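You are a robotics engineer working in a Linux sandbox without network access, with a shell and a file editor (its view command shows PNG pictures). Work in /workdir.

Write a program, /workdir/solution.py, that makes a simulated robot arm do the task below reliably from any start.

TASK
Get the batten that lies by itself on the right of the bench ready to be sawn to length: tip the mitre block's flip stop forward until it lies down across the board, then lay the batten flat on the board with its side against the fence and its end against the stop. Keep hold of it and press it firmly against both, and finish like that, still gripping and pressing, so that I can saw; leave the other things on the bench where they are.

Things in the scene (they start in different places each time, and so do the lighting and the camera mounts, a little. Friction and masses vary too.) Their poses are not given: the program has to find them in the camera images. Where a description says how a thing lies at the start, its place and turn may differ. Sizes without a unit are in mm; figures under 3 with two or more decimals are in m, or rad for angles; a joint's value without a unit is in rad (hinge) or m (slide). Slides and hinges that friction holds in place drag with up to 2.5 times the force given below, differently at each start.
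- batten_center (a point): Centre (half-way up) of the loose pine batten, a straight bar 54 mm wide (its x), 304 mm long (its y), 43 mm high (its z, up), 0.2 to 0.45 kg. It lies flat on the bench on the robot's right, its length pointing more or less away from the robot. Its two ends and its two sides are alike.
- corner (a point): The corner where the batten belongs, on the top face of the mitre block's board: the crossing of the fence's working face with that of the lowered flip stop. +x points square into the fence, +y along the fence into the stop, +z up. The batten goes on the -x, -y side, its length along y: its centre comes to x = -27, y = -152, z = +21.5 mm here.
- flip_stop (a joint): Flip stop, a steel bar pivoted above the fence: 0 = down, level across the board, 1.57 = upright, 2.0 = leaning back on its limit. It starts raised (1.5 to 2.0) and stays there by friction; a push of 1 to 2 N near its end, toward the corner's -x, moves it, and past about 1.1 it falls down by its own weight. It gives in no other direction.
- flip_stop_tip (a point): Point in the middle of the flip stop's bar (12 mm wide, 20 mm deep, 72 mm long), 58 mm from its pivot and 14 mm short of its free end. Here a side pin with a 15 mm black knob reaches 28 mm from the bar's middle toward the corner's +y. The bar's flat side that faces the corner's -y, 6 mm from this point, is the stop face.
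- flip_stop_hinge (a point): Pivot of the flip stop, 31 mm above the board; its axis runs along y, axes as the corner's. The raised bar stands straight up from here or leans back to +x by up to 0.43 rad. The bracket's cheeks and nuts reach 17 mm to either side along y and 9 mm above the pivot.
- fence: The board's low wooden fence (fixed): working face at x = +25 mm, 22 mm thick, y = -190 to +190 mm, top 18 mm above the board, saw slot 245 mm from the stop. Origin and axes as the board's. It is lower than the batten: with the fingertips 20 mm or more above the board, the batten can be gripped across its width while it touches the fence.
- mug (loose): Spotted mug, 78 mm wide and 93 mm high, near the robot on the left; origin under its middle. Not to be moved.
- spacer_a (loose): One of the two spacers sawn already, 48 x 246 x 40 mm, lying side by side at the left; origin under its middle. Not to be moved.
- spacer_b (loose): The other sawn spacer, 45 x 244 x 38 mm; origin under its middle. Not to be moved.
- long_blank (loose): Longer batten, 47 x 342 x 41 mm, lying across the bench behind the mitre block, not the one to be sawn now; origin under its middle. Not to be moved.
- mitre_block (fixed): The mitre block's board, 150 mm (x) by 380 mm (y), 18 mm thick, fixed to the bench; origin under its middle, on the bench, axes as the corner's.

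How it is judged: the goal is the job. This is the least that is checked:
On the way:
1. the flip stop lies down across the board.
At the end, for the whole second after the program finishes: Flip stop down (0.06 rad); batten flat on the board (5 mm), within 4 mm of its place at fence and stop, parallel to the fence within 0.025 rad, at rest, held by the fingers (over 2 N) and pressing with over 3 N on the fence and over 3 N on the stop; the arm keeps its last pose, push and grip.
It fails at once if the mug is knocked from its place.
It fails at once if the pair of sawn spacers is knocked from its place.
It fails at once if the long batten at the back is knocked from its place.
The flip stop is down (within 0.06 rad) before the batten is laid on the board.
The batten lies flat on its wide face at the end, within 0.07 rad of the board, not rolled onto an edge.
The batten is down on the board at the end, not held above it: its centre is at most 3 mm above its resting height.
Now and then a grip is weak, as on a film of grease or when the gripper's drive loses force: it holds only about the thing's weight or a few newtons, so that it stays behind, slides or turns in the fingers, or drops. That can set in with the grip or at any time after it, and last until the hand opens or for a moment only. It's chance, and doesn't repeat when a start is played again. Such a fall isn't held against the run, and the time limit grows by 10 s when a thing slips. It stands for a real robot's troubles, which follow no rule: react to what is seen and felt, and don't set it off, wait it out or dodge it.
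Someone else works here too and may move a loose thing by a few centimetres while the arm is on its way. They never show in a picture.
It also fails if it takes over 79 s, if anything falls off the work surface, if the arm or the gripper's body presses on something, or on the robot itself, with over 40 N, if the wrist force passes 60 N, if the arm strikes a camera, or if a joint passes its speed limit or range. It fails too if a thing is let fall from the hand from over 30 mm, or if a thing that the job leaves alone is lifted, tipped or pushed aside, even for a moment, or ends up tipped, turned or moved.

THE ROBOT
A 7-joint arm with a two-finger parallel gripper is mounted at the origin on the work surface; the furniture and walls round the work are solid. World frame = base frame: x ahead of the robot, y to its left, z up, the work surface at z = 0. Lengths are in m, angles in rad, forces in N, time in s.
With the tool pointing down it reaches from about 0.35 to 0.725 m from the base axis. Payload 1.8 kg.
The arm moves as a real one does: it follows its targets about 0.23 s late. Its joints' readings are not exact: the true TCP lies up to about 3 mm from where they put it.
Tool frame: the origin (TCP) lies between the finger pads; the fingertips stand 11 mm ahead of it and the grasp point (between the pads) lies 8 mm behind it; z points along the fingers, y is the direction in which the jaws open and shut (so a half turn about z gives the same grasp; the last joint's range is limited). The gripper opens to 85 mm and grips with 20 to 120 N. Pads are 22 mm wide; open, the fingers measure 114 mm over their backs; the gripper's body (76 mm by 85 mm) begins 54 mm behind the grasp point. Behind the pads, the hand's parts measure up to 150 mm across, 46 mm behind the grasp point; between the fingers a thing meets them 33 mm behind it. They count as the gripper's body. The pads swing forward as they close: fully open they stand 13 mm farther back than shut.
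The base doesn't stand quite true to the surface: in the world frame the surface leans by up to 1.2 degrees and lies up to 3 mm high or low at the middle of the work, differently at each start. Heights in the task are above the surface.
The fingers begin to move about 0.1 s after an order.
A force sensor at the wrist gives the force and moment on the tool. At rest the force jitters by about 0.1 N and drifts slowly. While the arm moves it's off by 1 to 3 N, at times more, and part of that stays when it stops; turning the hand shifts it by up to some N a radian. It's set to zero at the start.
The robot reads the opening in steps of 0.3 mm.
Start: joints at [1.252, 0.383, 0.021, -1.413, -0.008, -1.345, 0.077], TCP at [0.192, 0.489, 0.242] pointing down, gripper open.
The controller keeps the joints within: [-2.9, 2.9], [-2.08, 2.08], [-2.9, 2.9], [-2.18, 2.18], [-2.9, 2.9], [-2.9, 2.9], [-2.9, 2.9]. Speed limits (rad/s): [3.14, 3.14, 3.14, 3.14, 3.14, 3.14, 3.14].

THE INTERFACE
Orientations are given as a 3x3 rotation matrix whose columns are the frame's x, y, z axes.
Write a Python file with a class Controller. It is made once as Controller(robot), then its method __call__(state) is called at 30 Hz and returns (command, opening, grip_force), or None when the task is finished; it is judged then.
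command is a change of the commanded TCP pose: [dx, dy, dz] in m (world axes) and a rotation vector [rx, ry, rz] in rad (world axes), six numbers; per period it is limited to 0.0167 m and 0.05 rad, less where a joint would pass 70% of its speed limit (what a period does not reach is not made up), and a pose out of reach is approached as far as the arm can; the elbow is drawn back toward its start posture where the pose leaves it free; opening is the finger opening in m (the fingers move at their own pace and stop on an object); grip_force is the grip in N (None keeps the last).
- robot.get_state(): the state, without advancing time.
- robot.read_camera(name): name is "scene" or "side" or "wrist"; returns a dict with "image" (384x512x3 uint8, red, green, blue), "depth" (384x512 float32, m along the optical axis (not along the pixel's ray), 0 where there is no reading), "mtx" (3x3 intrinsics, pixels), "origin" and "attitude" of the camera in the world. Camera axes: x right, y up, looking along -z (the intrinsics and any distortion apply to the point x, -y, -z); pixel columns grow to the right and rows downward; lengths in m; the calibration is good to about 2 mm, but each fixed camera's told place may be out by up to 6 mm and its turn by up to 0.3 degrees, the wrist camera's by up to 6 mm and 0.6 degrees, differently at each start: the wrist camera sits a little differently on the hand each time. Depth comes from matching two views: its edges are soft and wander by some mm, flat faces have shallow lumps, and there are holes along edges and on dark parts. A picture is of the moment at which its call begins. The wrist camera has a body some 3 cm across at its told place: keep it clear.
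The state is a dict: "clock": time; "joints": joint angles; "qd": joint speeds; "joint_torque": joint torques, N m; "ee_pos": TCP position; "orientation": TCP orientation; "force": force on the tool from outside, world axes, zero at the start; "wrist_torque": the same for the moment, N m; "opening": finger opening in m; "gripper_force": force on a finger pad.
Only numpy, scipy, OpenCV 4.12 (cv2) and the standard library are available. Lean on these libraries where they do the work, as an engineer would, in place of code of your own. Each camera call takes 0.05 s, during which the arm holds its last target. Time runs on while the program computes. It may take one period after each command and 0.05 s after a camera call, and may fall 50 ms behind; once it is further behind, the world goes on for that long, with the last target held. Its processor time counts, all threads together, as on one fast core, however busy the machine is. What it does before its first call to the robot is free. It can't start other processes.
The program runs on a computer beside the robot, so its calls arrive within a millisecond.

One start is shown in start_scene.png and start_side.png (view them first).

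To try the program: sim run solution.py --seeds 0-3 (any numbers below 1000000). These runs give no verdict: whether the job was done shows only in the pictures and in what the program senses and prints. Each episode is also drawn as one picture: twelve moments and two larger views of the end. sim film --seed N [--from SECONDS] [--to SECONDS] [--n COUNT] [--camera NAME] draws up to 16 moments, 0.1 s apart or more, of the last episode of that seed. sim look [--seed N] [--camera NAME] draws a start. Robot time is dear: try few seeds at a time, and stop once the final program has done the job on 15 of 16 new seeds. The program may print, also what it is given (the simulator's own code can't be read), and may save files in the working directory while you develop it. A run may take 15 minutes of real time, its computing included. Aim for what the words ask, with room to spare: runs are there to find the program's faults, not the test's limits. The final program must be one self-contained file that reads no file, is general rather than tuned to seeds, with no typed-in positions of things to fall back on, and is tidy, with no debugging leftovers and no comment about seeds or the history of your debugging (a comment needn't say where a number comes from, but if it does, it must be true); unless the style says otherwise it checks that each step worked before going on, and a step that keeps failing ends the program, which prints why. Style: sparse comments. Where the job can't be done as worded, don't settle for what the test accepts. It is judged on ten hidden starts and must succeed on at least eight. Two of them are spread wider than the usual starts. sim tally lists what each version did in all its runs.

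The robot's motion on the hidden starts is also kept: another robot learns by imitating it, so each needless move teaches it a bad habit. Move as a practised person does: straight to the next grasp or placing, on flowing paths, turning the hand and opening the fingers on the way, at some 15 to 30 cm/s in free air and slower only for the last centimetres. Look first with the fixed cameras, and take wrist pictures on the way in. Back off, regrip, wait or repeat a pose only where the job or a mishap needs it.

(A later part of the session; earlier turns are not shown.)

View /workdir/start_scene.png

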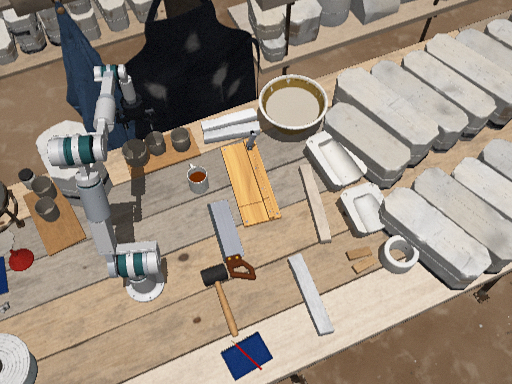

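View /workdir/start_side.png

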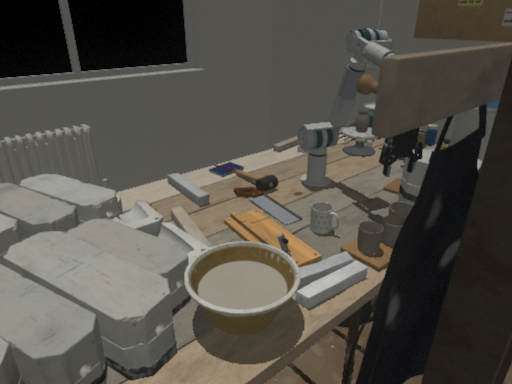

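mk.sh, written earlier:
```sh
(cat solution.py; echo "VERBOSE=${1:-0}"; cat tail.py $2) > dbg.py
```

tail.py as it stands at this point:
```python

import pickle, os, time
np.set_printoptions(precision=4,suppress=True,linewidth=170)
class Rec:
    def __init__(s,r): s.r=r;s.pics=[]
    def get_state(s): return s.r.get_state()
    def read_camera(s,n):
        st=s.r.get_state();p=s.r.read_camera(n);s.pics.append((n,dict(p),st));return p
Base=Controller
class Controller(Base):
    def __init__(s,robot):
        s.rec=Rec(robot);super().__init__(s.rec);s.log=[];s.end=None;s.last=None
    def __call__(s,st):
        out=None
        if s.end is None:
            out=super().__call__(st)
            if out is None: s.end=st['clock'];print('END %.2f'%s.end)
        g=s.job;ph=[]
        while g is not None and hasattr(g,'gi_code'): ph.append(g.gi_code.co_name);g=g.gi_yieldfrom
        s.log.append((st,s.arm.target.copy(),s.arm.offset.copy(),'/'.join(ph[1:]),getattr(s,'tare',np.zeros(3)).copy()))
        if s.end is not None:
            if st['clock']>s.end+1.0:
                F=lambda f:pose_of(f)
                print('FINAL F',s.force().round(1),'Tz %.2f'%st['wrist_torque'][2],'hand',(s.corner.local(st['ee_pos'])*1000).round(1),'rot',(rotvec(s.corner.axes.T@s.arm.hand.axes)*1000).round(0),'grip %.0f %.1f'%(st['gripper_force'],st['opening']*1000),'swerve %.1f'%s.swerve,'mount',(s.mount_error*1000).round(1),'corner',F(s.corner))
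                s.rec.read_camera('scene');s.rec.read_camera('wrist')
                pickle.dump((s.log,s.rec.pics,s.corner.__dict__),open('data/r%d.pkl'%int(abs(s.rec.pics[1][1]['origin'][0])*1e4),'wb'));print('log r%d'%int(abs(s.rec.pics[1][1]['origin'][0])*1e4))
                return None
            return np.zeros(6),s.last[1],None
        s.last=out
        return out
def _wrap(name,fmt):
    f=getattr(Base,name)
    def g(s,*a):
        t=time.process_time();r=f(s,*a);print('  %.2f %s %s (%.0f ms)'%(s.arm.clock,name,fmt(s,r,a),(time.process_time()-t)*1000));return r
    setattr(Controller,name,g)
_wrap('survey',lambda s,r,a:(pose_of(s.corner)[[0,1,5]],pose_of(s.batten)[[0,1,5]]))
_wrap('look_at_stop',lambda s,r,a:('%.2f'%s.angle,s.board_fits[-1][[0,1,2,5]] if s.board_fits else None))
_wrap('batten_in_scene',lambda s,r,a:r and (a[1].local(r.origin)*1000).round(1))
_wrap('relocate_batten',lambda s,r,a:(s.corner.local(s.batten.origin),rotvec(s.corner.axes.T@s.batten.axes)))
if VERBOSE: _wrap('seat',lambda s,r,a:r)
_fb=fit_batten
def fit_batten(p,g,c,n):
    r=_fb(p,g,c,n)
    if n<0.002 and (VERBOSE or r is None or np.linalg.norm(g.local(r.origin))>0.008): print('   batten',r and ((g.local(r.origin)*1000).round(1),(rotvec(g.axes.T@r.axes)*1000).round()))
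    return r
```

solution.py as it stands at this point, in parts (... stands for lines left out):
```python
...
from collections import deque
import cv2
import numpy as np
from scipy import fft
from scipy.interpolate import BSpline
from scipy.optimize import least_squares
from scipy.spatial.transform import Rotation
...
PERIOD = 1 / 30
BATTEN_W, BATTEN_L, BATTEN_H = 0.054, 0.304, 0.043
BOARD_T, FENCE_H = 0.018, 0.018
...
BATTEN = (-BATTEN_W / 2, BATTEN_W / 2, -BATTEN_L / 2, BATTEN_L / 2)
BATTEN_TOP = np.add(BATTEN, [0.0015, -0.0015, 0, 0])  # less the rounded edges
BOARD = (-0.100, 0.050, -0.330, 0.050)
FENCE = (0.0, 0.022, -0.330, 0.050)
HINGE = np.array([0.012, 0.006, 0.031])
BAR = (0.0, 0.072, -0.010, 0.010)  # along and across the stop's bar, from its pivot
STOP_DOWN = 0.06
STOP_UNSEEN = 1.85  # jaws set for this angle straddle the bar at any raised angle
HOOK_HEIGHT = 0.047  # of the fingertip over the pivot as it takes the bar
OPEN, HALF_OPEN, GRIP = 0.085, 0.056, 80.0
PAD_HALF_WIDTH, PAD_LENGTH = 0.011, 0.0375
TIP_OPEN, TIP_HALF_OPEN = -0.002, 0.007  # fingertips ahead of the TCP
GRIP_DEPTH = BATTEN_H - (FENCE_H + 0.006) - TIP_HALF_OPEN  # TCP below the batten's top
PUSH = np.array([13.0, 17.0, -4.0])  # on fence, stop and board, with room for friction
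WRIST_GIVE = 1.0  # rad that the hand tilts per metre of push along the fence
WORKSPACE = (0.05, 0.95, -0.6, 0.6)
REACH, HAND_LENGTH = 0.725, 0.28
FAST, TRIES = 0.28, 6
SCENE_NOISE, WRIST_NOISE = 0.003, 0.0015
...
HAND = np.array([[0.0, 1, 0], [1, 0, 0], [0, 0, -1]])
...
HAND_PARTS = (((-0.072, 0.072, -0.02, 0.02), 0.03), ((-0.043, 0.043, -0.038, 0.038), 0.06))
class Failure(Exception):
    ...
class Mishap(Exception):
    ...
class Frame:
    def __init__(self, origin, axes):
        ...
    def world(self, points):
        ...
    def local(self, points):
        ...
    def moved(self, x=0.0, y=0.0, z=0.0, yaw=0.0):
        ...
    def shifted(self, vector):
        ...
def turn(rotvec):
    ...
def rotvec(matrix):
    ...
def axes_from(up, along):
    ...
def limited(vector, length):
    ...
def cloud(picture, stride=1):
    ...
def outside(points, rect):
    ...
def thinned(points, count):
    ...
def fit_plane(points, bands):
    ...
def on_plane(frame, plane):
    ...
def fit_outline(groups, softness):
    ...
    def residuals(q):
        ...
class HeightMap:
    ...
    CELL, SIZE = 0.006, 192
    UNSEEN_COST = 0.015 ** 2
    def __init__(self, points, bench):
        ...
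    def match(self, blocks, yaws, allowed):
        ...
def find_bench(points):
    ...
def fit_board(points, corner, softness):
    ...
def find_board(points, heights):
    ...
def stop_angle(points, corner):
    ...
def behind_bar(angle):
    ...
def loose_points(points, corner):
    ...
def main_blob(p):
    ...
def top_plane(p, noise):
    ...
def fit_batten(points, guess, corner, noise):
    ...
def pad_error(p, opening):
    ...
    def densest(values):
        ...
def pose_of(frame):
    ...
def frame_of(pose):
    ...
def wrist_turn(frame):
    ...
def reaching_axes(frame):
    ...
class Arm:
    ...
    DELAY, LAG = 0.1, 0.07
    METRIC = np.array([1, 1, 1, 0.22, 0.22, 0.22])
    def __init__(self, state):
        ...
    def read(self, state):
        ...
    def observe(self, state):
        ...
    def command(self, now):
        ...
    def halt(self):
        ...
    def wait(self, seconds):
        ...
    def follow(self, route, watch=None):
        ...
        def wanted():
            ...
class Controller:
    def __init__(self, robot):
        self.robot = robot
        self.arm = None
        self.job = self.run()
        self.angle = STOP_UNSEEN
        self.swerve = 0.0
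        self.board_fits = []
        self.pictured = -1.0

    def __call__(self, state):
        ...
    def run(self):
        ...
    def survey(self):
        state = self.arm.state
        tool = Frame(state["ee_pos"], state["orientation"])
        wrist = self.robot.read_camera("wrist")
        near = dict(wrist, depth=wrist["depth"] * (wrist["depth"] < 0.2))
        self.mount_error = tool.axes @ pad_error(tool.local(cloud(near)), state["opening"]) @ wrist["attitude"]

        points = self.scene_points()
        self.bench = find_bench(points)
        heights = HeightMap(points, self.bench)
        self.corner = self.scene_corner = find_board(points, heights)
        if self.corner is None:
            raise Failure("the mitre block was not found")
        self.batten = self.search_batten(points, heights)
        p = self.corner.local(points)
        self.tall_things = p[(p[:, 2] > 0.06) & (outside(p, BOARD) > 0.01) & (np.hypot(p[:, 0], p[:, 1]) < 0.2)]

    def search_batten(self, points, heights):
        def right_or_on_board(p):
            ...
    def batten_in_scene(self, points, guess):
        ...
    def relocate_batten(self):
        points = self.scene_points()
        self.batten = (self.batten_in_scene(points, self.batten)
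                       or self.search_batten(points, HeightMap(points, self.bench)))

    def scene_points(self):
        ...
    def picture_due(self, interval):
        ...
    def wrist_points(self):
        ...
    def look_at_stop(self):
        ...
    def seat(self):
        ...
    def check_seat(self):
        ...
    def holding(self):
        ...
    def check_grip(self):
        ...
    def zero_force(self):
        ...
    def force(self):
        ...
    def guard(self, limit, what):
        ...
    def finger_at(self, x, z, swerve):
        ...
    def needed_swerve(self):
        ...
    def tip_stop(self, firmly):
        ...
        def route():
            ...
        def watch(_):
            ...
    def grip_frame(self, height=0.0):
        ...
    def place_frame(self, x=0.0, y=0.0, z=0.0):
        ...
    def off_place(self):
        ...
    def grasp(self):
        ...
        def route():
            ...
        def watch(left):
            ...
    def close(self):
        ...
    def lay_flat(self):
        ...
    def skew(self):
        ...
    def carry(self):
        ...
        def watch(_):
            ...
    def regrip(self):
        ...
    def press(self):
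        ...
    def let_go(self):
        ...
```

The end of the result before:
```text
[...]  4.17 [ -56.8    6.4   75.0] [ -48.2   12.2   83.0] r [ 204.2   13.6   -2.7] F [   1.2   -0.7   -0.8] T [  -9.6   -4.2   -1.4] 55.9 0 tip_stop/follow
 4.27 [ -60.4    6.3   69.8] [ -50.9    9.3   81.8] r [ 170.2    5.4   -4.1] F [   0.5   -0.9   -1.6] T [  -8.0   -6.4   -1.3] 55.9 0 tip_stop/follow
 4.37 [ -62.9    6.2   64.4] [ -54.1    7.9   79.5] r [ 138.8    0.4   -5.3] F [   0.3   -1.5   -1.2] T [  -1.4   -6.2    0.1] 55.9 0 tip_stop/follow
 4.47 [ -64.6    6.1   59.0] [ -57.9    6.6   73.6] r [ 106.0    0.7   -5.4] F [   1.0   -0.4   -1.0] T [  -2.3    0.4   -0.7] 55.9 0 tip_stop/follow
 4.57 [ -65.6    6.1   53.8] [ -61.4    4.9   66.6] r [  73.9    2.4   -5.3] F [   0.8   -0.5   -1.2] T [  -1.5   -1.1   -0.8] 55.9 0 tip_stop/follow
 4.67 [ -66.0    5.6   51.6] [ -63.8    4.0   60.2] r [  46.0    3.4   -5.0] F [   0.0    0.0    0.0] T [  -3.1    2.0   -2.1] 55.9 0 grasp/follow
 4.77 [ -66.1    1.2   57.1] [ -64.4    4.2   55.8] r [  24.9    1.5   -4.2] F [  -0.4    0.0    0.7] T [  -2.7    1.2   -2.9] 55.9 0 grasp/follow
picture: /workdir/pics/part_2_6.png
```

```bash
cd /workdir; cat -n solution.py; awk 'length>120' solution.py
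```

```text
     1	"""Tip the mitre block's flip stop down, then hold the batten pressed against fence and stop."""
     2	from collections import deque
     3	
     4	import cv2
     5	import numpy as np
     6	from scipy import fft
     7	from scipy.interpolate import BSpline
     8	from scipy.optimize import least_squares
     9	from scipy.spatial.transform import Rotation
    10	
    11	cv2.setNumThreads(1)
    12	
    13	PERIOD = 1 / 30
    14	BATTEN_W, BATTEN_L, BATTEN_H = 0.054, 0.304, 0.043
    15	BOARD_T, FENCE_H = 0.018, 0.018
    16	# Rectangles are (x min, x max, y min, y max); the mitre block's are in the corner's frame.
    17	BATTEN = (-BATTEN_W / 2, BATTEN_W / 2, -BATTEN_L / 2, BATTEN_L / 2)
    18	BATTEN_TOP = np.add(BATTEN, [0.0015, -0.0015, 0, 0])  # less the rounded edges
    19	BOARD = (-0.100, 0.050, -0.330, 0.050)
    20	FENCE = (0.0, 0.022, -0.330, 0.050)
    21	HINGE = np.array([0.012, 0.006, 0.031])
    22	BAR = (0.0, 0.072, -0.010, 0.010)  # along and across the stop's bar, from its pivot
    23	STOP_DOWN = 0.06
    24	STOP_UNSEEN = 1.85  # jaws set for this angle straddle the bar at any raised angle
    25	HOOK_HEIGHT = 0.047  # of the fingertip over the pivot as it takes the bar
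    26	
    27	OPEN, HALF_OPEN, GRIP = 0.085, 0.056, 80.0
    28	PAD_HALF_WIDTH, PAD_LENGTH = 0.011, 0.0375
    29	TIP_OPEN, TIP_HALF_OPEN = -0.002, 0.007  # fingertips ahead of the TCP
    30	GRIP_DEPTH = BATTEN_H - (FENCE_H + 0.006) - TIP_HALF_OPEN  # TCP below the batten's top
    31	PUSH = np.array([13.0, 17.0, -4.0])  # on fence, stop and board, with room for friction
    32	WRIST_GIVE = 1.0  # rad that the hand tilts per metre of push along the fence
    33	WORKSPACE = (0.05, 0.95, -0.6, 0.6)
    34	REACH, HAND_LENGTH = 0.725, 0.28
    35	FAST, TRIES = 0.28, 6
    36	SCENE_NOISE, WRIST_NOISE = 0.003, 0.0015
    37	# Tool axes in the frame of a thing: jaws across its x, camera toward its +y, fingers down.
    38	HAND = np.array([[0.0, 1, 0], [1, 0, 0], [0, 0, -1]])
    39	# Outline and height over the TCP of the knuckles and of the gripper's body, in those axes.
    40	HAND_PARTS = (((-0.072, 0.072, -0.02, 0.02), 0.03), ((-0.043, 0.043, -0.038, 0.038), 0.06))
    41	
    42	
    43	class Failure(Exception):
    44	    """A step could not be done."""
    45	
    46	
    47	class Mishap(Exception):
    48	    """A step went wrong in a way that another try can mend."""
    49	
    50	
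    51	class Frame:
    52	    def __init__(self, origin, axes):
    53	        self.origin, self.axes = np.asarray(origin, float), np.asarray(axes, float)
    54	
    55	    def world(self, points):
    56	        return np.asarray(points) @ self.axes.T + self.origin
    57	
    58	    def local(self, points):
    59	        return (np.asarray(points) - self.origin) @ self.axes
    60	
    61	    def moved(self, x=0.0, y=0.0, z=0.0, yaw=0.0):
    62	        return Frame(self.world([x, y, z]), self.axes @ turn([0, 0, yaw]))
    63	
    64	    def shifted(self, vector):
    65	        return Frame(self.origin + vector, self.axes)
    66	
    67	
    68	def turn(rotvec):
    69	    return Rotation.from_rotvec(rotvec).as_matrix()
    70	
    71	
    72	def rotvec(matrix):
    73	    return Rotation.from_matrix(matrix).as_rotvec()
    74	
    75	
    76	def axes_from(up, along):
    77	    z = up / np.linalg.norm(up)
    78	    x = np.cross(along, z)
    79	    x /= np.linalg.norm(x)
    80	    return np.column_stack([x, np.cross(z, x), z])
    81	
    82	
    83	def limited(vector, length):
    84	    return vector * min(1.0, length / max(np.linalg.norm(vector), 1e-12))
    85	
    86	
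    87	def cloud(picture, stride=1):
    88	    depth, k = picture["depth"][::stride, ::stride], picture["mtx"]
    89	    rows, cols = np.nonzero(depth)
    90	    d = depth[rows, cols]
    91	    rays = np.column_stack([(cols * stride - k[0, 2]) / k[0, 0] * d,
    92	                            (k[1, 2] - rows * stride) / k[1, 1] * d, -d])
    93	    return Frame(picture["origin"], picture["attitude"]).world(rays)
    94	
    95	
    96	def outside(points, rect):
    97	    """Signed distance from a rectangle, negative inside it."""
    98	    x, y = points[..., 0], points[..., 1]
    99	    return np.maximum(np.maximum(rect[0] - x, x - rect[1]), np.maximum(rect[2] - y, y - rect[3]))
   100	
   101	
   102	def thinned(points, count):
   103	    return points[::len(points) // count + 1]
   104	
   105	
   106	def fit_plane(points, bands):
   107	    """Coefficients of z = a x + b y + c, fitted to ever narrower bands starting round z = 0."""
   108	    design = np.column_stack([points[:, :2], np.ones(len(points))])
   109	    plane = np.zeros(3)
   110	    for band in bands:
   111	        near = np.abs(points[:, 2] - design @ plane) < band
   112	        if near.sum() < 50:
   113	            return None
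   114	        plane = np.linalg.lstsq(design[near], points[near, 2], rcond=None)[0]
   115	    return plane
   116	
   117	
   118	def on_plane(frame, plane):
   119	    up = frame.axes @ [-plane[0], -plane[1], 1]
   120	    return Frame(frame.world([0, 0, plane[2]]), axes_from(up, frame.axes[:, 1]))
   121	
   122	
   123	def fit_outline(groups, softness):
   124	    """Shift and turn (x, y, yaw) of rectangles that keep each group of points on its side.
   125	
   126	    A group is (points, rectangle, +1 if they belong inside it or -1 if outside).
   127	    """
   128	    def residuals(q):
   129	        c, s = np.cos(q[2]), np.sin(q[2])
   130	        misses = [side * outside((p[:, :2] - q[:2]) @ [[c, -s], [s, c]], rect) / softness
   131	                  for p, rect, side in groups]
   132	        return np.concatenate([np.logaddexp(0, 2 * np.concatenate(misses)) / 2, q * [20, 20, 3]])
   133	
   134	    return least_squares(residuals, np.zeros(3), loss="soft_l1", x_scale=[0.01, 0.01, 0.07],
   135	                         max_nfev=12, ftol=1e-4).x
   136	
   137	
   138	class HeightMap:
   139	    """Heights above the bench on a grid, for finding things by their shape."""
   140	    CELL, SIZE = 0.006, 192
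   141	    UNSEEN_COST = 0.015 ** 2
   142	
   143	    def __init__(self, points, bench):
   144	        self.bench = bench
   145	        size = self.SIZE
   146	        ticks = np.fft.fftfreq(size, 1 / size) * self.CELL
   147	        self.cells = np.stack(np.meshgrid(ticks, ticks), axis=-1).astype(np.float32)
   148	        p = bench.local(points)
   149	        p = p[(np.abs(p[:, :2]).max(axis=1) < ticks.max()) & (p[:, 2] < 0.14)]
   150	        col, row = np.rint(p[:, :2] / self.CELL).astype(int).T % size
   151	        total, count = (np.bincount(row * size + col, w, size * size).reshape(size, size).astype(np.float32)
   152	                        for w in (np.clip(p[:, 2], 0, 0.08), None))
   153	        height = total / np.maximum(count, 1)
   154	        self.spectra = [fft.rfft2(image) for image in (height ** 2, height, np.minimum(count, 1))]
   155	
   156	    def match(self, blocks, yaws, allowed):
   157	        """RMS misfit and frame of the best place for (rectangle, height) blocks with a free rim."""
   158	        barred = ~allowed(self.cells @ self.bench.axes[:, :2].T + self.bench.origin)
   159	        best = (np.inf, None)
   160	        for yaw in yaws:
   161	            p = self.cells @ turn([0, 0, yaw])[:2, :2].astype(np.float32)
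   162	            window = (outside(p, blocks[0][0]) < 0.015).astype(np.float32)
   163	            shape = np.zeros_like(window)
   164	            for rect, height in blocks:
   165	                shape[outside(p, rect) < 0] = height
   166	            kernels = (window, -2 * shape, shape ** 2 - self.UNSEEN_COST * window)
   167	            spectrum = sum(s * fft.rfft2(k).conj() for s, k in zip(self.spectra, kernels))
   168	            cost = fft.irfft2(spectrum) / window.sum() + self.UNSEEN_COST
   169	            cost[barred] = np.inf
   170	            at = np.unravel_index(cost.argmin(), cost.shape)
   171	            if cost[at] < best[0]:
   172	                best = (cost[at], self.bench.moved(*self.cells[at], yaw=yaw))
   173	        return np.sqrt(best[0]), best[1]
   174	
   175	
   176	def find_bench(points):
   177	    middle = Frame([0.5, 0, 0], np.eye(3))
   178	    p = middle.local(points)
   179	    plane = fit_plane(thinned(p[np.abs(p[:, :2]).max(axis=1) < 0.45], 12000), (0.025, 0.015, 0.009, 0.006, 0.005, 0.005))
   180	    if plane is None:
   181	        raise Failure("the bench is not in view")
   182	    return on_plane(middle, plane)
   183	
   184	
   185	def fit_board(points, corner, softness):
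   186	    """Refine the corner's frame on the outlines of board and fence; None if too little is seen."""
   187	    p = corner.local(points)
   188	    p = p[(outside(p, BOARD) < 0.02) & (p[:, 2] < 0.04)]
   189	    plane = fit_plane(thinned(p[(outside(p, BOARD) < -0.01) & (p[:, 0] < -0.01)], 2000), (0.012, 0.006, 0.004))
   190	    if plane is None:
   191	        return None
   192	    p[:, 2] -= p[:, :2] @ plane[:2] + plane[2]
   193	    rim, fence = np.abs(outside(p, BOARD)) < 0.015, np.abs(outside(p, FENCE)) < 0.015
   194	    level, raised = np.abs(p[:, 2]) < BOARD_T / 2, np.abs(p[:, 2] - FENCE_H) < FENCE_H / 2
   195	    groups = [(p[rim & level], BOARD, 1), (p[rim & (p[:, 2] < -BOARD_T / 2)], BOARD, -1),
   196	              (p[fence & raised], FENCE, 1), (p[fence & level], FENCE, -1)]
   197	    if min(len(g[0]) for g in groups) < 80:
   198	        return None
   199	    x, y, yaw = fit_outline([(thinned(q, 900), rect, side) for q, rect, side in groups], softness)
   200	    return corner.moved(x, y, plane @ [-0.03, -0.1, 1], yaw)
   201	
   202	
   203	def find_board(points, heights):
   204	    y = (BOARD[2] + BOARD[3]) / 2
   205	    blocks = [(np.subtract(BOARD, [0, 0, y, y]), BOARD_T),
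   206	              (np.subtract(FENCE, [0, 0, y, y]), BOARD_T + FENCE_H)]
   207	    misfit, middle = heights.match(blocks, np.arange(-1.5, 1.51, 0.1),
   208	                                   lambda p: np.hypot(p[..., 0], p[..., 1]) < 0.8)
   209	    corner = middle.moved(y=-y, z=BOARD_T) if misfit < 0.014 else None
   210	    for _ in range(2):
   211	        corner = corner and fit_board(points, corner, SCENE_NOISE)
   212	    return corner
   213	
   214	
   215	def stop_angle(points, corner):
   216	    """The flip stop's angle, or None if its bar is not in view."""
   217	    p = corner.local(points) - HINGE
   218	    radius = np.hypot(p[:, 0], p[:, 2])
   219	    p = p[(np.abs(p[:, 1]) < 0.008) & (p[:, 2] > -0.008) & (radius > 0.03) & (radius < 0.08)]
   220	    angles = np.arange(-0.04, 2.1, 0.02)
   221	    c, s = np.cos(angles)[:, None], np.sin(angles)[:, None]
   222	    in_bar = np.stack([p[:, 2] * s - p[:, 0] * c, p[:, 0] * s + p[:, 2] * c], axis=-1)
   223	    score = np.exp(-(outside(in_bar, BAR) / 0.002) ** 2).sum(axis=1)
   224	    return angles[score.argmax()] if score.max() > 12 else None
   225	
   226	
   227	def behind_bar(angle):
   228	    """How far behind the pivot a finger comes down clear of the stop's bar."""
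   229	    return -BAR[1] * np.cos(angle) + BAR[3] * np.sin(angle) + 0.014
   230	
   231	
   232	def loose_points(points, corner):
   233	    """Mask of the points that stand well clear of the bench and are not the mitre block."""
   234	    p = corner.local(points)
   235	    floor = np.where(outside(p, BOARD) < 0.004, 0.008, 0.024 - BOARD_T)
   236	    floor[outside(p, FENCE) < 0.006] = FENCE_H + 0.009
   237	    stop = outside(p, (-0.065, 0.05, 0, 0.05)) < 0.001
   238	    return (p[:, 2] > floor) & (p[:, 2] < 0.08) & ~stop
   239	
   240	
   241	def main_blob(p):
   242	    """The connected patch of points that best covers the batten's rectangle."""
   243	    col, row = ((p[:, :2] - p[:, :2].min(axis=0)) / 0.006).astype(int).T
   244	    image = np.zeros((row.max() + 1, col.max() + 1), np.uint8)
   245	    image[row, col] = 1
   246	    labels = cv2.connectedComponents(image)[1][row, col]
   247	    nearness = np.exp(-np.maximum(outside(p, BATTEN), 0) / 0.03)
   248	    return p[labels == np.bincount(labels, nearness).argmax()]
   249	
   250	
   251	def top_plane(p, noise):
   252	    """The best supported plane and its points: level if that fits about as well, else up to 45 degrees."""
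   253	    design = np.column_stack([p[:, :2], np.ones(len(p))])
   254	    picks = np.random.default_rng(0).integers(len(p), size=(60, 3))
   255	    planes = (np.linalg.pinv(design[picks]) @ p[picks, 2:])[..., 0]
   256	    near = np.abs(planes @ design.T - p[:, 2]) < 2 * noise
   257	    near = near[(near.sum(axis=1) * (np.hypot(planes[:, 0], planes[:, 1]) < 1)).argmax()]
   258	    for _ in range(2):
   259	        plane = np.linalg.lstsq(design[near], p[near, 2], rcond=None)[0]
   260	        near = np.abs(design @ plane - p[:, 2]) < 2 * noise
   261	    height = np.median(p[near, 2])
   262	    level = np.abs(p[:, 2] - height) < 2 * noise
   263	    if level.sum() > 0.85 * near.sum():
   264	        return np.array([0, 0, height]), p[level]
   265	    return plane, p[near]
   266	
   267	
   268	def fit_batten(points, guess, corner, noise):
   269	    """Frame of the middle of the batten's top face near a guess; None if it is not seen there."""
   270	    guess = Frame(guess.origin, axes_from(corner.axes[:, 2], guess.axes[:, 1]))
   271	    points = points[outside(guess.local(points), BATTEN) < 0.08]
   272	    p = guess.local(points[loose_points(points, corner)])
   273	    if len(p) < 150:
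   274	        return None
   275	    plane, face = top_plane(thinned(main_blob(p), 1200), noise)
   276	    if len(face) < 100:
   277	        return None
   278	    spread, directions = np.linalg.eigh(np.cov(face.T))
   279	    if spread[2] < 0.03 ** 2:
   280	        return None
   281	    along = guess.axes @ directions[:, 2] * np.sign(directions[1, 2])
   282	    top = Frame(guess.world(face.mean(axis=0)), axes_from(on_plane(guess, plane).axes[:, 2], along))
   283	    top = top.moved(y=top.local(guess.origin)[1])
   284	
   285	    face, p = top.local(guess.world(face)), top.local(points)
   286	    low = p[(p[:, 2] < -0.015) & (np.abs(p[:, 0]) < BATTEN_W / 2 + 0.012)]
   287	    strip = low[np.abs(low[:, 0]) < BATTEN_W / 4]
   288	    shifts = np.arange(-0.12, 0.12, 0.002)[:, None]
   289	    misses = ((np.abs(face[:, 1] - shifts) > BATTEN_L / 2).sum(axis=1) + 300 * np.abs(shifts[:, 0])
   290	              + (np.abs(thinned(strip, 600)[:, 1] - shifts) < BATTEN_L / 2).sum(axis=1))
   291	    shift = np.array([0, shifts[misses.argmin(), 0], 0])
   292	    face, low = face - shift, low - shift
   293	    low = thinned(low[outside(low, BATTEN) < 0.012], 900)
   294	    x, y, yaw = fit_outline([(face, BATTEN_TOP, 1), (low, BATTEN_TOP, -1)], noise)
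   295	    fitted = top.moved(x, y + shift[1], 0, yaw)
   296	    inside = outside(fitted.local(top.world(face + shift)), BATTEN) < 2 * noise
   297	    return fitted if inside.mean() > 0.9 else None
   298	
   299	
< truncated lines 300-522 >
   523	        self.pictured = self.arm.clock
   524	        points = cloud(picture, 2) - picture["attitude"] @ self.mount_error
   525	        p = self.arm.hand.local(points)
   526	        return points[p[:, 2] < np.where(p[:, 1] > 0.02, 0.035, -0.012)]
   527	
   528	    def look_at_stop(self):
   529	        points = self.wrist_points()
   530	        fit = fit_board(points, self.corner, WRIST_NOISE)
   531	        if fit:
   532	            self.board_fits.append(pose_of(fit))
   533	            self.corner = frame_of(np.median(self.board_fits, axis=0))
   534	        angle = stop_angle(points, self.corner)
   535	        if angle is not None:
   536	            self.angle = angle
   537	
   538	    def seat(self):
   539	        """Height over the TCP and slope of the held batten's top."""
   540	        p = self.arm.hand.local(self.wrist_points())
   541	        p = p[(outside(p, (-0.015, 0.015, 0.025, 0.095)) < 0) & (p[:, 2] > -0.02)]
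   542	        if len(p) < 100:
   543	            raise Mishap("the batten was not seen in the hand")
   544	        return np.polyfit(p[:, 1], p[:, 2], 1)[::-1]
   545	
   546	    def check_seat(self):
   547	        """How far the batten has sunk and turned in the fingers since it was gripped."""
   548	        sunk, turned = (self.seat() - self.seated) * [-1, 1]
   549	        if abs(sunk) > 0.005 or abs(turned) > 0.04:
   550	            raise Mishap("the batten slipped in the fingers")
   551	        return sunk, turned
   552	
   553	    def holding(self):
   554	        return abs(self.arm.state["opening"] - BATTEN_W) < 0.005
   555	
   556	    def check_grip(self):
   557	        if not self.holding():
   558	            raise Mishap("the batten was not between the fingers")
   559	        if self.arm.state["gripper_force"] < 0.4 * GRIP:
   560	            raise Mishap("the grip was weak")
   561	
   562	    def zero_force(self):
   563	        self.tare = self.arm.state["force"]
   564	        self.twist_tare = self.arm.state["wrist_torque"][2]
   565	
   566	    def force(self):
   567	        """The force the hand exerts, in the corner's axes."""
   568	        return (self.tare - self.arm.state["force"]) @ self.corner.axes
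   569	
   570	    def guard(self, limit, what):
   571	        if np.linalg.norm(self.force()) > limit:
   572	            self.arm.halt()
   573	            raise Mishap(what)
   574	
   575	    # The flip stop
   576	
   577	    def finger_at(self, x, z, swerve):
   578	        """Hand frame that puts the far finger's tip at a place relative to the stop's pivot."""
   579	        sag = 0.01 * swerve
   580	        tip = Frame(self.corner.world(HINGE + [x, sag, z]), self.corner.axes @ turn([swerve, 0, 0]))
   581	        to_tcp = (-HALF_OPEN / 2, 0, TIP_HALF_OPEN)
   582	        return Frame(tip.origin, reaching_axes(tip.moved(*to_tcp))).moved(*to_tcp)
   583	
   584	    def needed_swerve(self):
   585	        """The least sideways tilt that keeps the hand clear of tall things behind the stop."""
   586	        points = self.corner.world(self.tall_things)
   587	        for swerve in np.arange(0, 0.51, 0.1):
   588	            p = self.finger_at(behind_bar(self.angle), HOOK_HEIGHT, swerve).local(points)
   589	            gap = np.min([np.maximum(outside(p, rect), bottom - p[:, 2]) for rect, bottom in HAND_PARTS], axis=0)
   590	            if np.sum(gap < 0.012) < 3:
   591	                break
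   592	        return swerve
   593	
   594	    def tip_stop(self, firmly):
   595	        """Hook a finger behind the bar and draw it forward and down."""
   596	        arm = self.arm
   597	
   598	        def route():
   599	            behind = behind_bar(self.angle)
   600	            last_z, last_speed = (0.007, 0.03) if firmly else (0.013, 0.06)
   601	            # x and z from the pivot, share of the swerve, speed
   602	            stroke = [(behind, 0.130, 0.7, FAST), (behind, 0.070, 1, 0.13), (behind, HOOK_HEIGHT, 1, 0.07),
   603	                      (-0.005, 0.054, 0.6, 0.10), (-0.047, 0.040, 0.2, 0.10), (-0.050, last_z, 0, last_speed)]
   604	            return [(self.finger_at(min(x, behind), z, share * self.swerve), speed)
   605	                    for x, z, share, speed in stroke]
   606	
   607	        def watch(_):
   608	            self.guard(18, "the hand met something at the flip stop")
   609	            x, y, z = self.corner.local(arm.hand.origin)
   610	            if np.hypot(x, y) < 0.2 and z > 0.125 and self.picture_due(0.2):
   611	                self.look_at_stop()
   612	                self.swerve = max(self.swerve, self.needed_swerve())
   613	
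   614	        self.zero_force()
   615	        arm.opening = HALF_OPEN
   616	        yield from arm.follow(route, watch)
   617	        if firmly:
   618	            yield from arm.wait(0.3)
   619	
   620	    # The batten
   621	
   622	    def grip_frame(self, height=0.0):
   623	        return self.batten.moved(z=height - GRIP_DEPTH, yaw=self.half_turn)
   624	
   625	    def place_frame(self, x=0.0, y=0.0, z=0.0):
   626	        """Hand frame for the held batten at an offset from its place in the corner."""
   627	        return self.corner.moved(x - BATTEN_W / 2, y - BATTEN_L / 2 - self.overhang,
   628	                                 z + BATTEN_H - GRIP_DEPTH, self.half_turn)
   629	
   630	    def off_place(self):
   631	        return (self.arm.hand.origin - self.place_frame().origin) @ self.corner.axes
   632	
   633	    def grasp(self):
   634	        """Go to the batten, checking the stop on leaving it and tracking the batten on the way in."""
   635	        arm = self.arm
   636	        if self.batten.axes[:, 1] @ self.corner.axes[:, 1] < 0:
   637	            self.batten = self.batten.moved(yaw=np.pi)
   638	        self.half_turn = 0.0 if abs(wrist_turn(self.batten)) < 2.7 else np.pi
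   639	        start = frame_of(arm.target)
   640	        way = (self.batten.origin - start.origin) * [1, 1, 0]
   641	        leaving = []
   642	        if self.angle > STOP_DOWN:
   643	            leaving = [(start.shifted(limited(way, 0.05) + [0, 0, 0.07]), FAST)]
   644	        cruise = min(0.15, 0.07 + 0.4 * np.linalg.norm(way))
   645	        misses = 0
   646	
   647	        def route():
   648	            return leaving + [(self.grip_frame(cruise), FAST), (self.grip_frame(0.04), 0.13),
   649	                              (self.grip_frame(), 0.04)]
   650	
   651	        def watch(left):
   652	            nonlocal misses
   653	            self.guard(15, "the hand met something on its way to the batten")
   654	            if self.corner.local(arm.hand.origin)[1] < -0.02 or not leaving:
   655	                arm.opening = OPEN
   656	            if self.angle > STOP_DOWN:
   657	                y = self.corner.local(arm.hand.origin)[1]
   658	                if y < -0.13:
   659	                    raise Mishap("the flip stop was not down")
   660	                if y < -0.02 and self.picture_due(0.1):
   661	                    self.look_at_stop()
   662	            elif left < 0.3 and self.batten.local(arm.hand.origin)[2] > 0.02 and self.picture_due(0.25):
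   663	                seen = fit_batten(self.wrist_points(), self.batten, self.corner, WRIST_NOISE)
   664	                misses = 0 if seen or left > 0.2 else misses + 1
   665	                jump = abs(self.batten.local(seen.origin)[0]) if seen else 0.0
   666	                if misses > 1 or (jump > 0.01 and left < 0.03):
   667	                    arm.halt()
   668	                    raise Mishap("the batten was not where it had been")
   669	                self.batten = seen or self.batten
   670	
   671	        self.zero_force()
   672	        yield from arm.follow(route, watch)
   673	        yield from arm.wait(0.1)
   674	        arm.opening = 0.0
   675	        yield
   676	        # From close up the wrist camera sees neither end of the batten.
   677	        seen = self.batten_in_scene(self.scene_points(), self.batten)
   678	        along = self.batten.local(seen.origin)[1] if seen else 0.0
   679	        self.overhang = along if abs(along) > 0.014 else 0.0
   680	        yield from self.close()
   681	
   682	    def close(self):
   683	        arm = self.arm
   684	        self.zero_force()
   685	        arm.opening = 0.0
   686	        deadline = arm.clock + 1.0
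   687	        while arm.state["gripper_force"] < 0.8 * GRIP and arm.clock < deadline:
   688	            yield
   689	        self.check_grip()
   690	        self.seated = self.seat()
   691	
   692	    def lay_flat(self):
   693	        """Whether the batten lay flat on the bench or the board when it was last seen."""
   694	        height = self.corner.local(self.batten.origin)[2] - BATTEN_H
   695	        return (self.batten.axes[:, 2] @ self.corner.axes[:, 2] > np.cos(0.01)
   696	                and min(abs(height), abs(height + BOARD_T)) < 0.006)
   697	
   698	    def skew(self):
   699	        return abs(rotvec(self.place_frame().axes.T @ self.arm.hand.axes)[2])
   700	
   701	    def carry(self):
   702	        """Bring the batten in along the fence to just short of its place."""
   703	        arm = self.arm
   704	        flat = self.lay_flat()
   705	        start = frame_of(arm.target)
   706	        x, y, z = self.off_place()
   707	        if flat and z > -BOARD_T / 2 and y > -0.07:
   708	            if x > -0.015 and y > -0.04 and self.skew() < 0.03:
   709	                return
   710	            route = [(start.moved(z=0.012), 0.06)]
   711	        else:
   712	            lift = max(FENCE_H, z) + 0.016
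   713	            route = [(start.shifted([0, 0, lift - z]), 0.15),
   714	                     (self.place_frame(-0.012, min(0.7 * y, -0.05), lift), FAST),
   715	                     (self.place_frame(-0.010, -0.045, 0.016), 0.2)]
   716	        route += [(self.place_frame(-0.007, -0.018, 0.012), 0.1),
   717	                  (self.place_frame(-0.005, -0.012, 0.004 if flat else 0.008), 0.03)]
   718	
   719	        def watch(_):
   720	            self.batten = arm.hand.moved(z=GRIP_DEPTH)
   721	            self.check_grip()
   722	            self.guard(20, "the batten met something")
   723	            if self.picture_due(0.4):
   724	                self.check_seat()
   725	
   726	        yield from arm.follow(lambda: route, watch)
   727	        yield from arm.wait(0.25)
   728	        self.zero_force()
   729	        if not flat:
   730	            yield from self.regrip()
   731	
   732	    def regrip(self):
   733	        """Let a batten that was picked up aslant settle on the board, and take it square."""
   734	        arm = self.arm
   735	        arm.opening = BATTEN_W + 0.014
   736	        yield from arm.wait(0.3)
   737	        yield from arm.follow(lambda: [(self.place_frame(-0.005, -0.012), 0.04)])
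   738	        yield from arm.wait(0.15)
   739	        yield from self.close()
   740	
   741	    def press(self):
   742	        """Feel for board and fence, slide along them to the stop, and build up the push."""
   743	        arm = self.arm
   744	        sunk, turned = self.check_seat()
   745	        level = pose_of(Frame(arm.hand.origin, self.place_frame().axes @ turn([-turned, 0, 0])))
   746	        arm.in_contact = True
   747	        recent = deque(maxlen=9)
   748	        on_fence, steady = False, 0
   749	        deadline = arm.clock + 7
   750	        while steady < 5:
   751	            force, off = self.force(), self.off_place() - [0, 0, sunk]
   752	            self.batten = arm.hand.moved(z=GRIP_DEPTH)
   753	            self.check_grip()
   754	            self.guard(45, "the batten jammed")
   755	            if off[0] > 0.008 or off[1] > 0.013 or off[2] < -0.007:
   756	                raise Mishap("the fingers slid on the batten")
   757	            if arm.clock > deadline:
   758	                raise Mishap("the push did not settle")
   759	
   760	            error = PUSH - force
   761	            on_fence = on_fence or force[0] > 0.4 * PUSH[0]
   762	            velocity = np.clip(error * [0.001, 0.004, 0.0006], -0.03, [0.012, 0.035 if on_fence else 0.012, 0.012])
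   763	            if off[2] > 0.001 and force[2] > -1 and not on_fence:
   764	                velocity[2] = -0.008
   765	            arm.target[:3] += self.corner.axes @ velocity * PERIOD
   766	
   767	            # The wrist gives under the push: keep it level, and let the fence square the batten.
   768	            tilt = level[3:5] - arm.pose[3:5]
   769	            lean = self.corner.axes[:2, 0] * WRIST_GIVE * velocity[1] * (force[1] > 2)
   770	            arm.target[3:5] += (2.5 * tilt + lean) * PERIOD
   771	            twist = arm.state["wrist_torque"][2] - self.twist_tare
   772	            arm.target[5] += 0.012 * twist * PERIOD
   773	
   774	            recent.append(off)
   775	            settled = (np.all(np.abs(error) < [3, 2.5, 2.5]) and np.abs(tilt).max() < 0.008
   776	                       and abs(twist) < 0.6 and np.abs(off - recent[0]).max() < 0.0005)
   777	            steady = steady + 1 if settled else 0
   778	            yield
   779	
   780	        self.check_seat()
   781	        if off[0] < -0.005 or off[1] < -0.009 or off[2] > 0.005 or self.skew() > 0.04:
   782	            raise Mishap("the batten came to rest short of its place")
   783	        print(f"The batten is held in the corner, pushed with {force[0]:.0f} N toward the fence "
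   784	              f"and {force[1]:.0f} N toward the stop.")
   785	
   786	    def let_go(self):
   787	        """Set the batten down if it is still in the fingers, open, and rise clear of it."""
   788	        arm = self.arm
   789	        if arm.in_contact:
   790	            arm.halt()
   791	        yield from arm.wait(0.3)
   792	        if arm.opening == 0.0 and self.holding() and not arm.in_contact:
   793	            self.zero_force()
   794	            while self.holding() and self.force()[2] > -10:
   795	                p = self.corner.local(arm.target[:3])
   796	                if p[2] < BATTEN_H - GRIP_DEPTH - (BOARD_T if outside(p, BOARD) > 0 else 0):
   797	                    yield from arm.wait(0.2)
   798	                    break
   799	                arm.target[2] -= 0.025 * PERIOD
   800	                yield
   801	            arm.halt()
   802	            self.batten = arm.hand.moved(z=GRIP_DEPTH)
   803	        arm.opening = OPEN
   804	        yield from arm.wait(0.3)
   805	        arm.in_contact = False
   806	        start = frame_of(arm.target)
   807	        rise = np.array([0, 0, max(0.02, 0.13 - self.corner.local(start.origin)[2])])
   808	        lookout = start.moved(y=0.04).shifted(rise)  # from here the wrist camera sees the batten's end
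   809	        yield from arm.follow(lambda: [(start.shifted(0.7 * rise), 0.2), (lookout, 0.1)])
   810	        yield from arm.wait(0.1)
    plane = fit_plane(thinned(p[np.abs(p[:, :2]).max(axis=1) < 0.45], 12000), (0.025, 0.015, 0.009, 0.006, 0.005, 0.005))
```

```bash
cd /workdir; python3 - <<'E'
s=open('solution.py').read()
def rep(a,b):
    global s
    assert s.count(a)==1,a
    s=s.replace(a,b)
rep('''    plane = fit_plane(thinned(p[np.abs(p[:, :2]).max(axis=1) < 0.45], 12000), (0.025, 0.015, 0.009, 0.006, 0.005, 0.005))
''','''    plane = fit_plane(thinned(p, 14000), (0.025, 0.015, 0.009, 0.006, 0.005, 0.005))
''')
rep('''    middle = Frame([0.5, 0, 0], np.eye(3))
    p = middle.local(points)
''','''    middle = Frame([np.mean(WORKSPACE[:2]), 0, 0], np.eye(3))
    p = middle.local(points)
    p = p[np.abs(p[:, :2]).max(axis=1) < 0.45]
''')
rep('''        self.half_turn = 0.0 if abs(wrist_turn(self.batten)) < 2.7 else np.pi
''','''        turns = [yaw for yaw in (0.0, np.pi) if abs(wrist_turn(self.batten.moved(yaw=yaw))) < 2.65]
        self.half_turn = min(turns, key=lambda yaw: abs(pose_of(self.batten.moved(yaw=yaw))[5] - arm.pose[5]))
''')
rep('''            route = [(start.shifted([0, 0, lift - z]), 0.15),
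''','''            rise = np.array([0, 0, lift - z])
            route = [(start.shifted(0.6 * rise), 0.15), (start.shifted(rise), 0.15),
''')
rep('''        self.batten = (self.batten_in_scene(points, self.batten)
''','''        self.batten = (self.batten_in_scene(points, self.batten)
                       or fit_batten(self.wrist_points(), self.batten, self.corner, WRIST_NOISE)
''')
rep('''< 0.8 * GRIP and''','''< FIRM_GRIP and''')
rep('''["gripper_force"] < 0.4 * GRIP:''','''["gripper_force"] < FIRM_GRIP:''')
rep("OPEN, HALF_OPEN, GRIP = 0.085, 0.056, 80.0","OPEN, HALF_OPEN = 0.085, 0.056\nGRIP, FIRM_GRIP = 80.0, 32.0")
rep('''    def holding(self):
        return abs(self.arm.state["opening"] - BATTEN_W) < 0.005
''','''    def holding(self):
        return self.arm.opening == 0.0 and self.arm.state["opening"] > BATTEN_W / 2
''')
rep('''        if not self.holding():
            raise Mishap("the batten was not between the fingers")''','''        if abs(self.arm.state["opening"] - BATTEN_W) > 0.005:
            raise Mishap("the fingers did not have the batten across its width")''')
rep("if arm.opening == 0.0 and self.holding() and not","if self.holding() and not")
rep('''        self.mount_error = tool.axes @ pad_error(tool.local(cloud(near)), state["opening"]) @ wrist["attitude"]
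''','''        error = limited(pad_error(tool.local(cloud(near)), state["opening"]), 0.008)
        self.mount_error = tool.axes @ error @ wrist["attitude"]
''')
rep('''        self.board_fits = []
        self.pictured = -1.0
''','''        self.half_turn = 0.0  # pi if the wrist's range calls for the reversed grasp
        self.overhang = 0.0  # of the batten's middle beyond the fingers, toward the stop
        self.board_fits = []
        self.pictured = -1.0
''')
rep("    def lay_flat(self)","    def was_lying_flat(self)");rep("self.lay_flat()","self.was_lying_flat()")
rep('''        """Whether the batten lay flat on the bench or the board when it was last seen."""\n''','')
open('solution.py','w').write(s)
E
sed -n 298,530p solution.py
sed -i "/^_wrap('look_at_stop'/d; /^_wrap('batten_in_scene'/d; s/ or r is None or np.linalg.norm(g.local(r.origin))>0.008//" tail.py; mkdir -p old; mv data/r* old/; sh mk.sh 0; sim run dbg.py --seeds 100-103
```

```text
    inside = outside(fitted.local(top.world(face + shift)), BATTEN) < 2 * noise
    return fitted if inside.mean() > 0.9 else None


def pad_error(p, opening):
    """How far the open pads, seen as points p in the tool frame, are from where they must be."""
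    p = p[(np.abs(p[:, 0]) < 0.025) & (np.abs(p[:, 1]) < 0.065) & (p[:, 2] > -0.052) & (p[:, 2] < -0.012)]

    def densest(values):
        if len(values) < 20:
            raise Failure("the wrist camera does not show the finger pads")
        values = np.sort(values)
        start = values[(np.searchsorted(values, values + 0.0015) - np.arange(len(values))).argmax()]
        return np.median(values[(values >= start) & (values < start + 0.0015)])

    shaft = p[p[:, 2] > -0.032]
    y = (densest(shaft[shaft[:, 1] > 0, 1]) + densest(shaft[shaft[:, 1] < 0, 1])) / 2
    behind_face = np.abs(p[:, 1] - y) - opening / 2
    p = p[(behind_face > 0.001) & (behind_face < 0.005)]
    front = densest(p[p[:, 2] > -0.032, 0])
    heel = densest(p[(p[:, 0] < front - 0.001) & (p[:, 2] < -0.03), 2])
    return np.array([front - PAD_HALF_WIDTH, y, heel - (TIP_OPEN - PAD_LENGTH)])


def pose_of(frame):
    """Position, tilt and yaw; the yaw is wrapped to suit the last joint's range."""
    z = frame.axes[:, 2]
    tilt = np.array([-z[1], z[0], 0]) / np.sinc(np.arccos(min(z[2], 1.0)) / np.pi)
    level = turn(-tilt) @ frame.axes
    middle = np.arctan2(frame.origin[1], frame.origin[0]) - 1.5
    yaw = (np.arctan2(level[1, 0], level[0, 0]) - middle + np.pi) % (2 * np.pi) - np.pi + middle
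    return np.array([*frame.origin, tilt[0], tilt[1], yaw])


def frame_of(pose):
    return Frame(pose[:3], turn([pose[3], pose[4], 0]) @ turn([0, 0, pose[5]]))


def wrist_turn(frame):
    """Roughly the last joint's angle for a hand frame."""
    return np.arctan2(frame.origin[1], frame.origin[0]) - 1.5 - pose_of(frame)[5]


def reaching_axes(frame):
    """A hand frame's axes, with the fingers slanted outward if it is too far for an upright hand."""
    x, y, _ = frame.origin
    radius = np.hypot(x, y)
    slant = max(0.0, radius - REACH) / HAND_LENGTH
    return turn(np.array([y, -x, 0]) / radius * slant) @ frame.axes


class Arm:
    """Turns target poses into commands and learns the offset between command and reading."""
    DELAY, LAG = 0.1, 0.07
    METRIC = np.array([1, 1, 1, 0.22, 0.22, 0.22])

    def __init__(self, state):
        self.offset = np.zeros(6)
        self.in_contact = False
        self.opening = OPEN
        self.clock = state["clock"]
        self.read(state)
        self.target, self.sent = self.pose.copy(), self.pose.copy()
        self.history = deque([(self.clock, self.sent)], maxlen=12)
        self.model = np.array([self.sent, self.sent])

    def read(self, state):
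        self.state = state
        self.hand = Frame(state["ee_pos"], state["orientation"] @ HAND)
        self.pose = pose_of(self.hand)

    def observe(self, state):
        self.read(state)
        self.dt = max(state["clock"] - self.clock, PERIOD)
        step = self.dt / 6
        for t in self.clock + step * np.arange(0.5, 6):
            past = next((p for when, p in reversed(self.history) if when <= t - self.DELAY),
                        self.history[0][1])
            self.model += (np.array([past, self.model[0]]) - self.model) * min(step / self.LAG, 1)
        if not self.in_contact:
            self.offset += (self.pose - self.model[1] - self.offset) * min(self.dt / 0.6, 0.2)
        self.clock = state["clock"]

    def command(self, now):
        change = self.target - self.offset - self.sent
        change *= min(1, 0.016 / (np.linalg.norm(change[:3]) + 1e-9),
                      0.048 / (np.linalg.norm(change[3:]) + 1e-9))
        rotation = rotvec(frame_of(self.sent + change).axes @ frame_of(self.sent).axes.T)
        self.sent = self.sent + change
        self.history.append((now, self.sent))
        return np.concatenate([change[:3], rotation]), self.opening, GRIP

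    def halt(self):
        self.target = self.pose.copy()

    def wait(self, seconds):
        end = self.clock + seconds
        while self.clock < end:
            yield

    def follow(self, route, watch=None):
        """Flow along a spline over route(): (hand frame, speed) pairs that may shift on the way.

        watch(left) is called every period with the length of path that is left.
        """
        start = self.target.copy()

        def wanted():
            return np.array([start] + [pose_of(frame) for frame, _ in route()])

        points = wanted()
        limits = [v for _, v in route()]
        degree = min(2, len(points) - 1)
        knots = np.r_[[0] * degree, np.linspace(0, 1, len(points) - degree + 1), [1] * degree]
        grid = np.linspace(0, 1, 200)
        basis = BSpline.design_matrix(grid, knots, degree).toarray()
        cap = basis @ np.r_[limits[0], limits]
        acceleration, speed, u = 0.7, 0.0, 0.0
        while True:
            lag = wanted() - points
            size = np.linalg.norm(lag * self.METRIC, axis=1).max()
            points += lag * min(0.3, 0.005 / (size + 1e-9))
            path = basis @ points
            arc = np.r_[0, np.cumsum(np.linalg.norm(np.diff(path, axis=0) * self.METRIC, axis=1) + 1e-9)]
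            s, dt = np.interp(u, grid, arc), min(self.dt, 0.09)
            ahead = np.searchsorted(arc, s) - (s > 0)
            allowed = np.sqrt(cap[ahead:] ** 2 + 2 * acceleration * np.maximum(arc[ahead:] - s, 0)).min()
            speed = min(speed + acceleration * dt, allowed / (1 + (3 * size / (arc[-1] - s + 0.005)) ** 2))
            s = min(s + speed * dt, arc[-1])
            u = np.interp(s, arc, grid)
            self.target = np.array([np.interp(u, grid, column) for column in path.T])
            yield
            if watch:
                watch(arc[-1] - s)
            if s >= arc[-1] and size < 0.001:
                return


class Controller:
    def __init__(self, robot):
        self.robot = robot
        self.arm = None
        self.job = self.run()
        self.angle = STOP_UNSEEN
        self.swerve = 0.0
        self.half_turn = 0.0  # pi if the wrist's range calls for the reversed grasp
        self.overhang = 0.0  # of the batten's middle beyond the fingers, toward the stop
        self.board_fits = []
        self.pictured = -1.0

    def __call__(self, state):
        self.arm = self.arm or Arm(state)
        self.arm.observe(state)
        try:
            next(self.job)
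        except StopIteration:
            return None
        except Failure as failure:
            print("Giving up:", failure)
            return None
        return self.arm.command(self.robot.get_state()["clock"])

    def run(self):
        self.survey()
        for attempt in range(1, TRIES + 1):
            try:
                if self.angle > STOP_DOWN:
                    yield from self.tip_stop(firmly=attempt > 1)
                yield from self.grasp()
                yield from self.carry()
                yield from self.press()
                return
            except Mishap as mishap:
                print(f"At {self.arm.clock:.1f} s {mishap}.")
                yield from self.let_go()
                if attempt == TRIES:
                    raise Failure(f"{TRIES} tries failed; in the last, {mishap}") from None
                self.relocate_batten()

    # Looking and feeling

    def survey(self):
        state = self.arm.state
        tool = Frame(state["ee_pos"], state["orientation"])
        wrist = self.robot.read_camera("wrist")
        near = dict(wrist, depth=wrist["depth"] * (wrist["depth"] < 0.2))
        error = limited(pad_error(tool.local(cloud(near)), state["opening"]), 0.008)
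        self.mount_error = tool.axes @ error @ wrist["attitude"]

        points = self.scene_points()
        self.bench = find_bench(points)
        heights = HeightMap(points, self.bench)
        self.corner = self.scene_corner = find_board(points, heights)
        if self.corner is None:
            raise Failure("the mitre block was not found")
        self.batten = self.search_batten(points, heights)
        p = self.corner.local(points)
        self.tall_things = p[(p[:, 2] > 0.06) & (outside(p, BOARD) > 0.01) & (np.hypot(p[:, 0], p[:, 1]) < 0.2)]

    def search_batten(self, points, heights):
        def right_or_on_board(p):
            return (p[..., 1] < 0) | (outside(self.scene_corner.local(p), BOARD) < 0)

        _, place = heights.match([(BATTEN, BATTEN_H)], np.arange(-1.57, 1.57, 0.1), right_or_on_board)
        top = fit_batten(points, place.moved(z=BATTEN_H), self.scene_corner, SCENE_NOISE)
        if top is None:
            raise Failure("the batten was not found")
        return top.shifted(self.corner.origin - self.scene_corner.origin)

    def batten_in_scene(self, points, guess):
        """Fit the batten in the scene camera's points, allowing for the cameras' disagreement."""
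        shift = self.corner.origin - self.scene_corner.origin
        top = fit_batten(points, guess.shifted(-shift), self.scene_corner, SCENE_NOISE)
        return top and top.shifted(shift)

    def relocate_batten(self):
        points = self.scene_points()
        self.batten = (self.batten_in_scene(points, self.batten)
                       or fit_batten(self.wrist_points(), self.batten, self.corner, WRIST_NOISE)
                       or self.search_batten(points, HeightMap(points, self.bench)))

    def scene_points(self):
        points = cloud(self.robot.read_camera("scene"))
        return points[(outside(points, WORKSPACE) < 0) & (np.abs(points[:, 2]) < 0.25)]

    def picture_due(self, interval):
        return self.arm.clock > self.pictured + interval

    def wrist_points(self):
        """The wrist camera's points in the world, less those on the hand."""
        picture = self.robot.read_camera("wrist")
        self.pictured = self.arm.clock
        points = cloud(picture, 2) - picture["attitude"] @ self.mount_error
seed 100: ran (15.83 s, 0.5 s of it while the program computed)
  peaks (forces smoothed over 0.04 s; joint_speed as a share of its limit): {'wrist_N': 31.05, 'joint_speed': 0.27}
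  printed:
      0.00 survey (array([ 0.5851,  0.3575, -0.1927]), array([ 0.527 , -0.1953,  0.1238])) (870 ms)
    The batten is held in the corner, pushed with 13 N toward the fence and 15 N toward the stop.
    END 13.42
    FINAL F [13.  15.3 -3.7] Tz 0.02 hand [ -27.4 -150.1   29.8] rot [  1.  -6. -11.] grip 89 52.5 swerve 0.0 mount [-0.4 -3.8  1.4] corner [ 0.579   0.3594  0.018  -0.001   0.0125 -0.1849]
    log r1551
seed 101: ran (14.83 s, 0.32 s of it while the program computed)
  peaks (forces smoothed over 0.04 s; joint_speed as a share of its limit): {'wrist_N': 27.04, 'joint_speed': 0.38}
  printed:
      0.00 survey (array([0.6027, 0.3632, 0.0274]), array([ 0.543 , -0.1365,  0.6658])) (530 ms)
    The batten is held in the corner, pushed with 14 N toward the fence and 16 N toward the stop.
    END 12.42
    FINAL F [13.5 16.1 -3.1] Tz -0.33 hand [ -29.6 -151.8   29.8] rot [-4. -5. -9.] grip 89 52.5 swerve 0.1 mount [ 0.5 -3.3  2.5] corner [ 0.6025  0.3538  0.0181 -0.0074 -0.0179  0.0462]
    log r962
seed 102: ran (15.47 s, 0.35 s of it while the program computed)
  peaks (forces smoothed over 0.04 s; joint_speed as a share of its limit): {'wrist_N': 25.09, 'joint_speed': 0.34}; upsets: ['batten was moved 26 mm at 5.8 s']
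  printed:
      0.00 survey (array([ 0.6211,  0.2994, -0.0781]), array([ 0.5283, -0.1949,  0.6755])) (638 ms)
    The batten is held in the corner, pushed with 15 N toward the fence and 16 N toward the stop.
    END 13.05
    FINAL F [15.9 16.  -3.3] Tz -0.03 hand [ -28.7 -150.6   29.3] rot [-3. -6. -5.] grip 89 52.5 swerve 0.0 mount [-0.9  3.3 -3.2] corner [ 0.6263  0.2939  0.0203  0.0175  0.0011 -0.0763]
    log r1223
seed 103: ran (15.42 s, 0.17 s of it while the program computed)
  peaks (forces smoothed over 0.04 s; joint_speed as a share of its limit): {'wrist_N': 23.58, 'joint_speed': 0.28}; upsets: ['batten was moved 18 mm at 5.5 s']
  printed:
      0.00 survey (array([0.5351, 0.2707, 0.1286]), array([ 0.5819, -0.26  , -0.0849])) (503 ms)
    The batten is held in the corner, pushed with 13 N toward the fence and 18 N toward the stop.
    END 13.01
    FINAL F [13.  17.3 -2.6] Tz -0.32 hand [ -27.8 -151.3   29.9] rot [-3. -3. -8.] grip 89 52.5 swerve 0.0 mount [ 2.8 -2.4  0.6] corner [ 0.5352  0.2752  0.0183  0.0004 -0.0127  0.1454]
    log r988
seed 100 drawn, picture: /workdir/pics/film_22_100.png
seed 101 drawn, picture: /workdir/pics/film_22_101.png
seed 102 drawn, picture: /workdir/pics/film_22_102.png
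seed 103 drawn, picture: /workdir/pics/film_22_103.png
4 run
```

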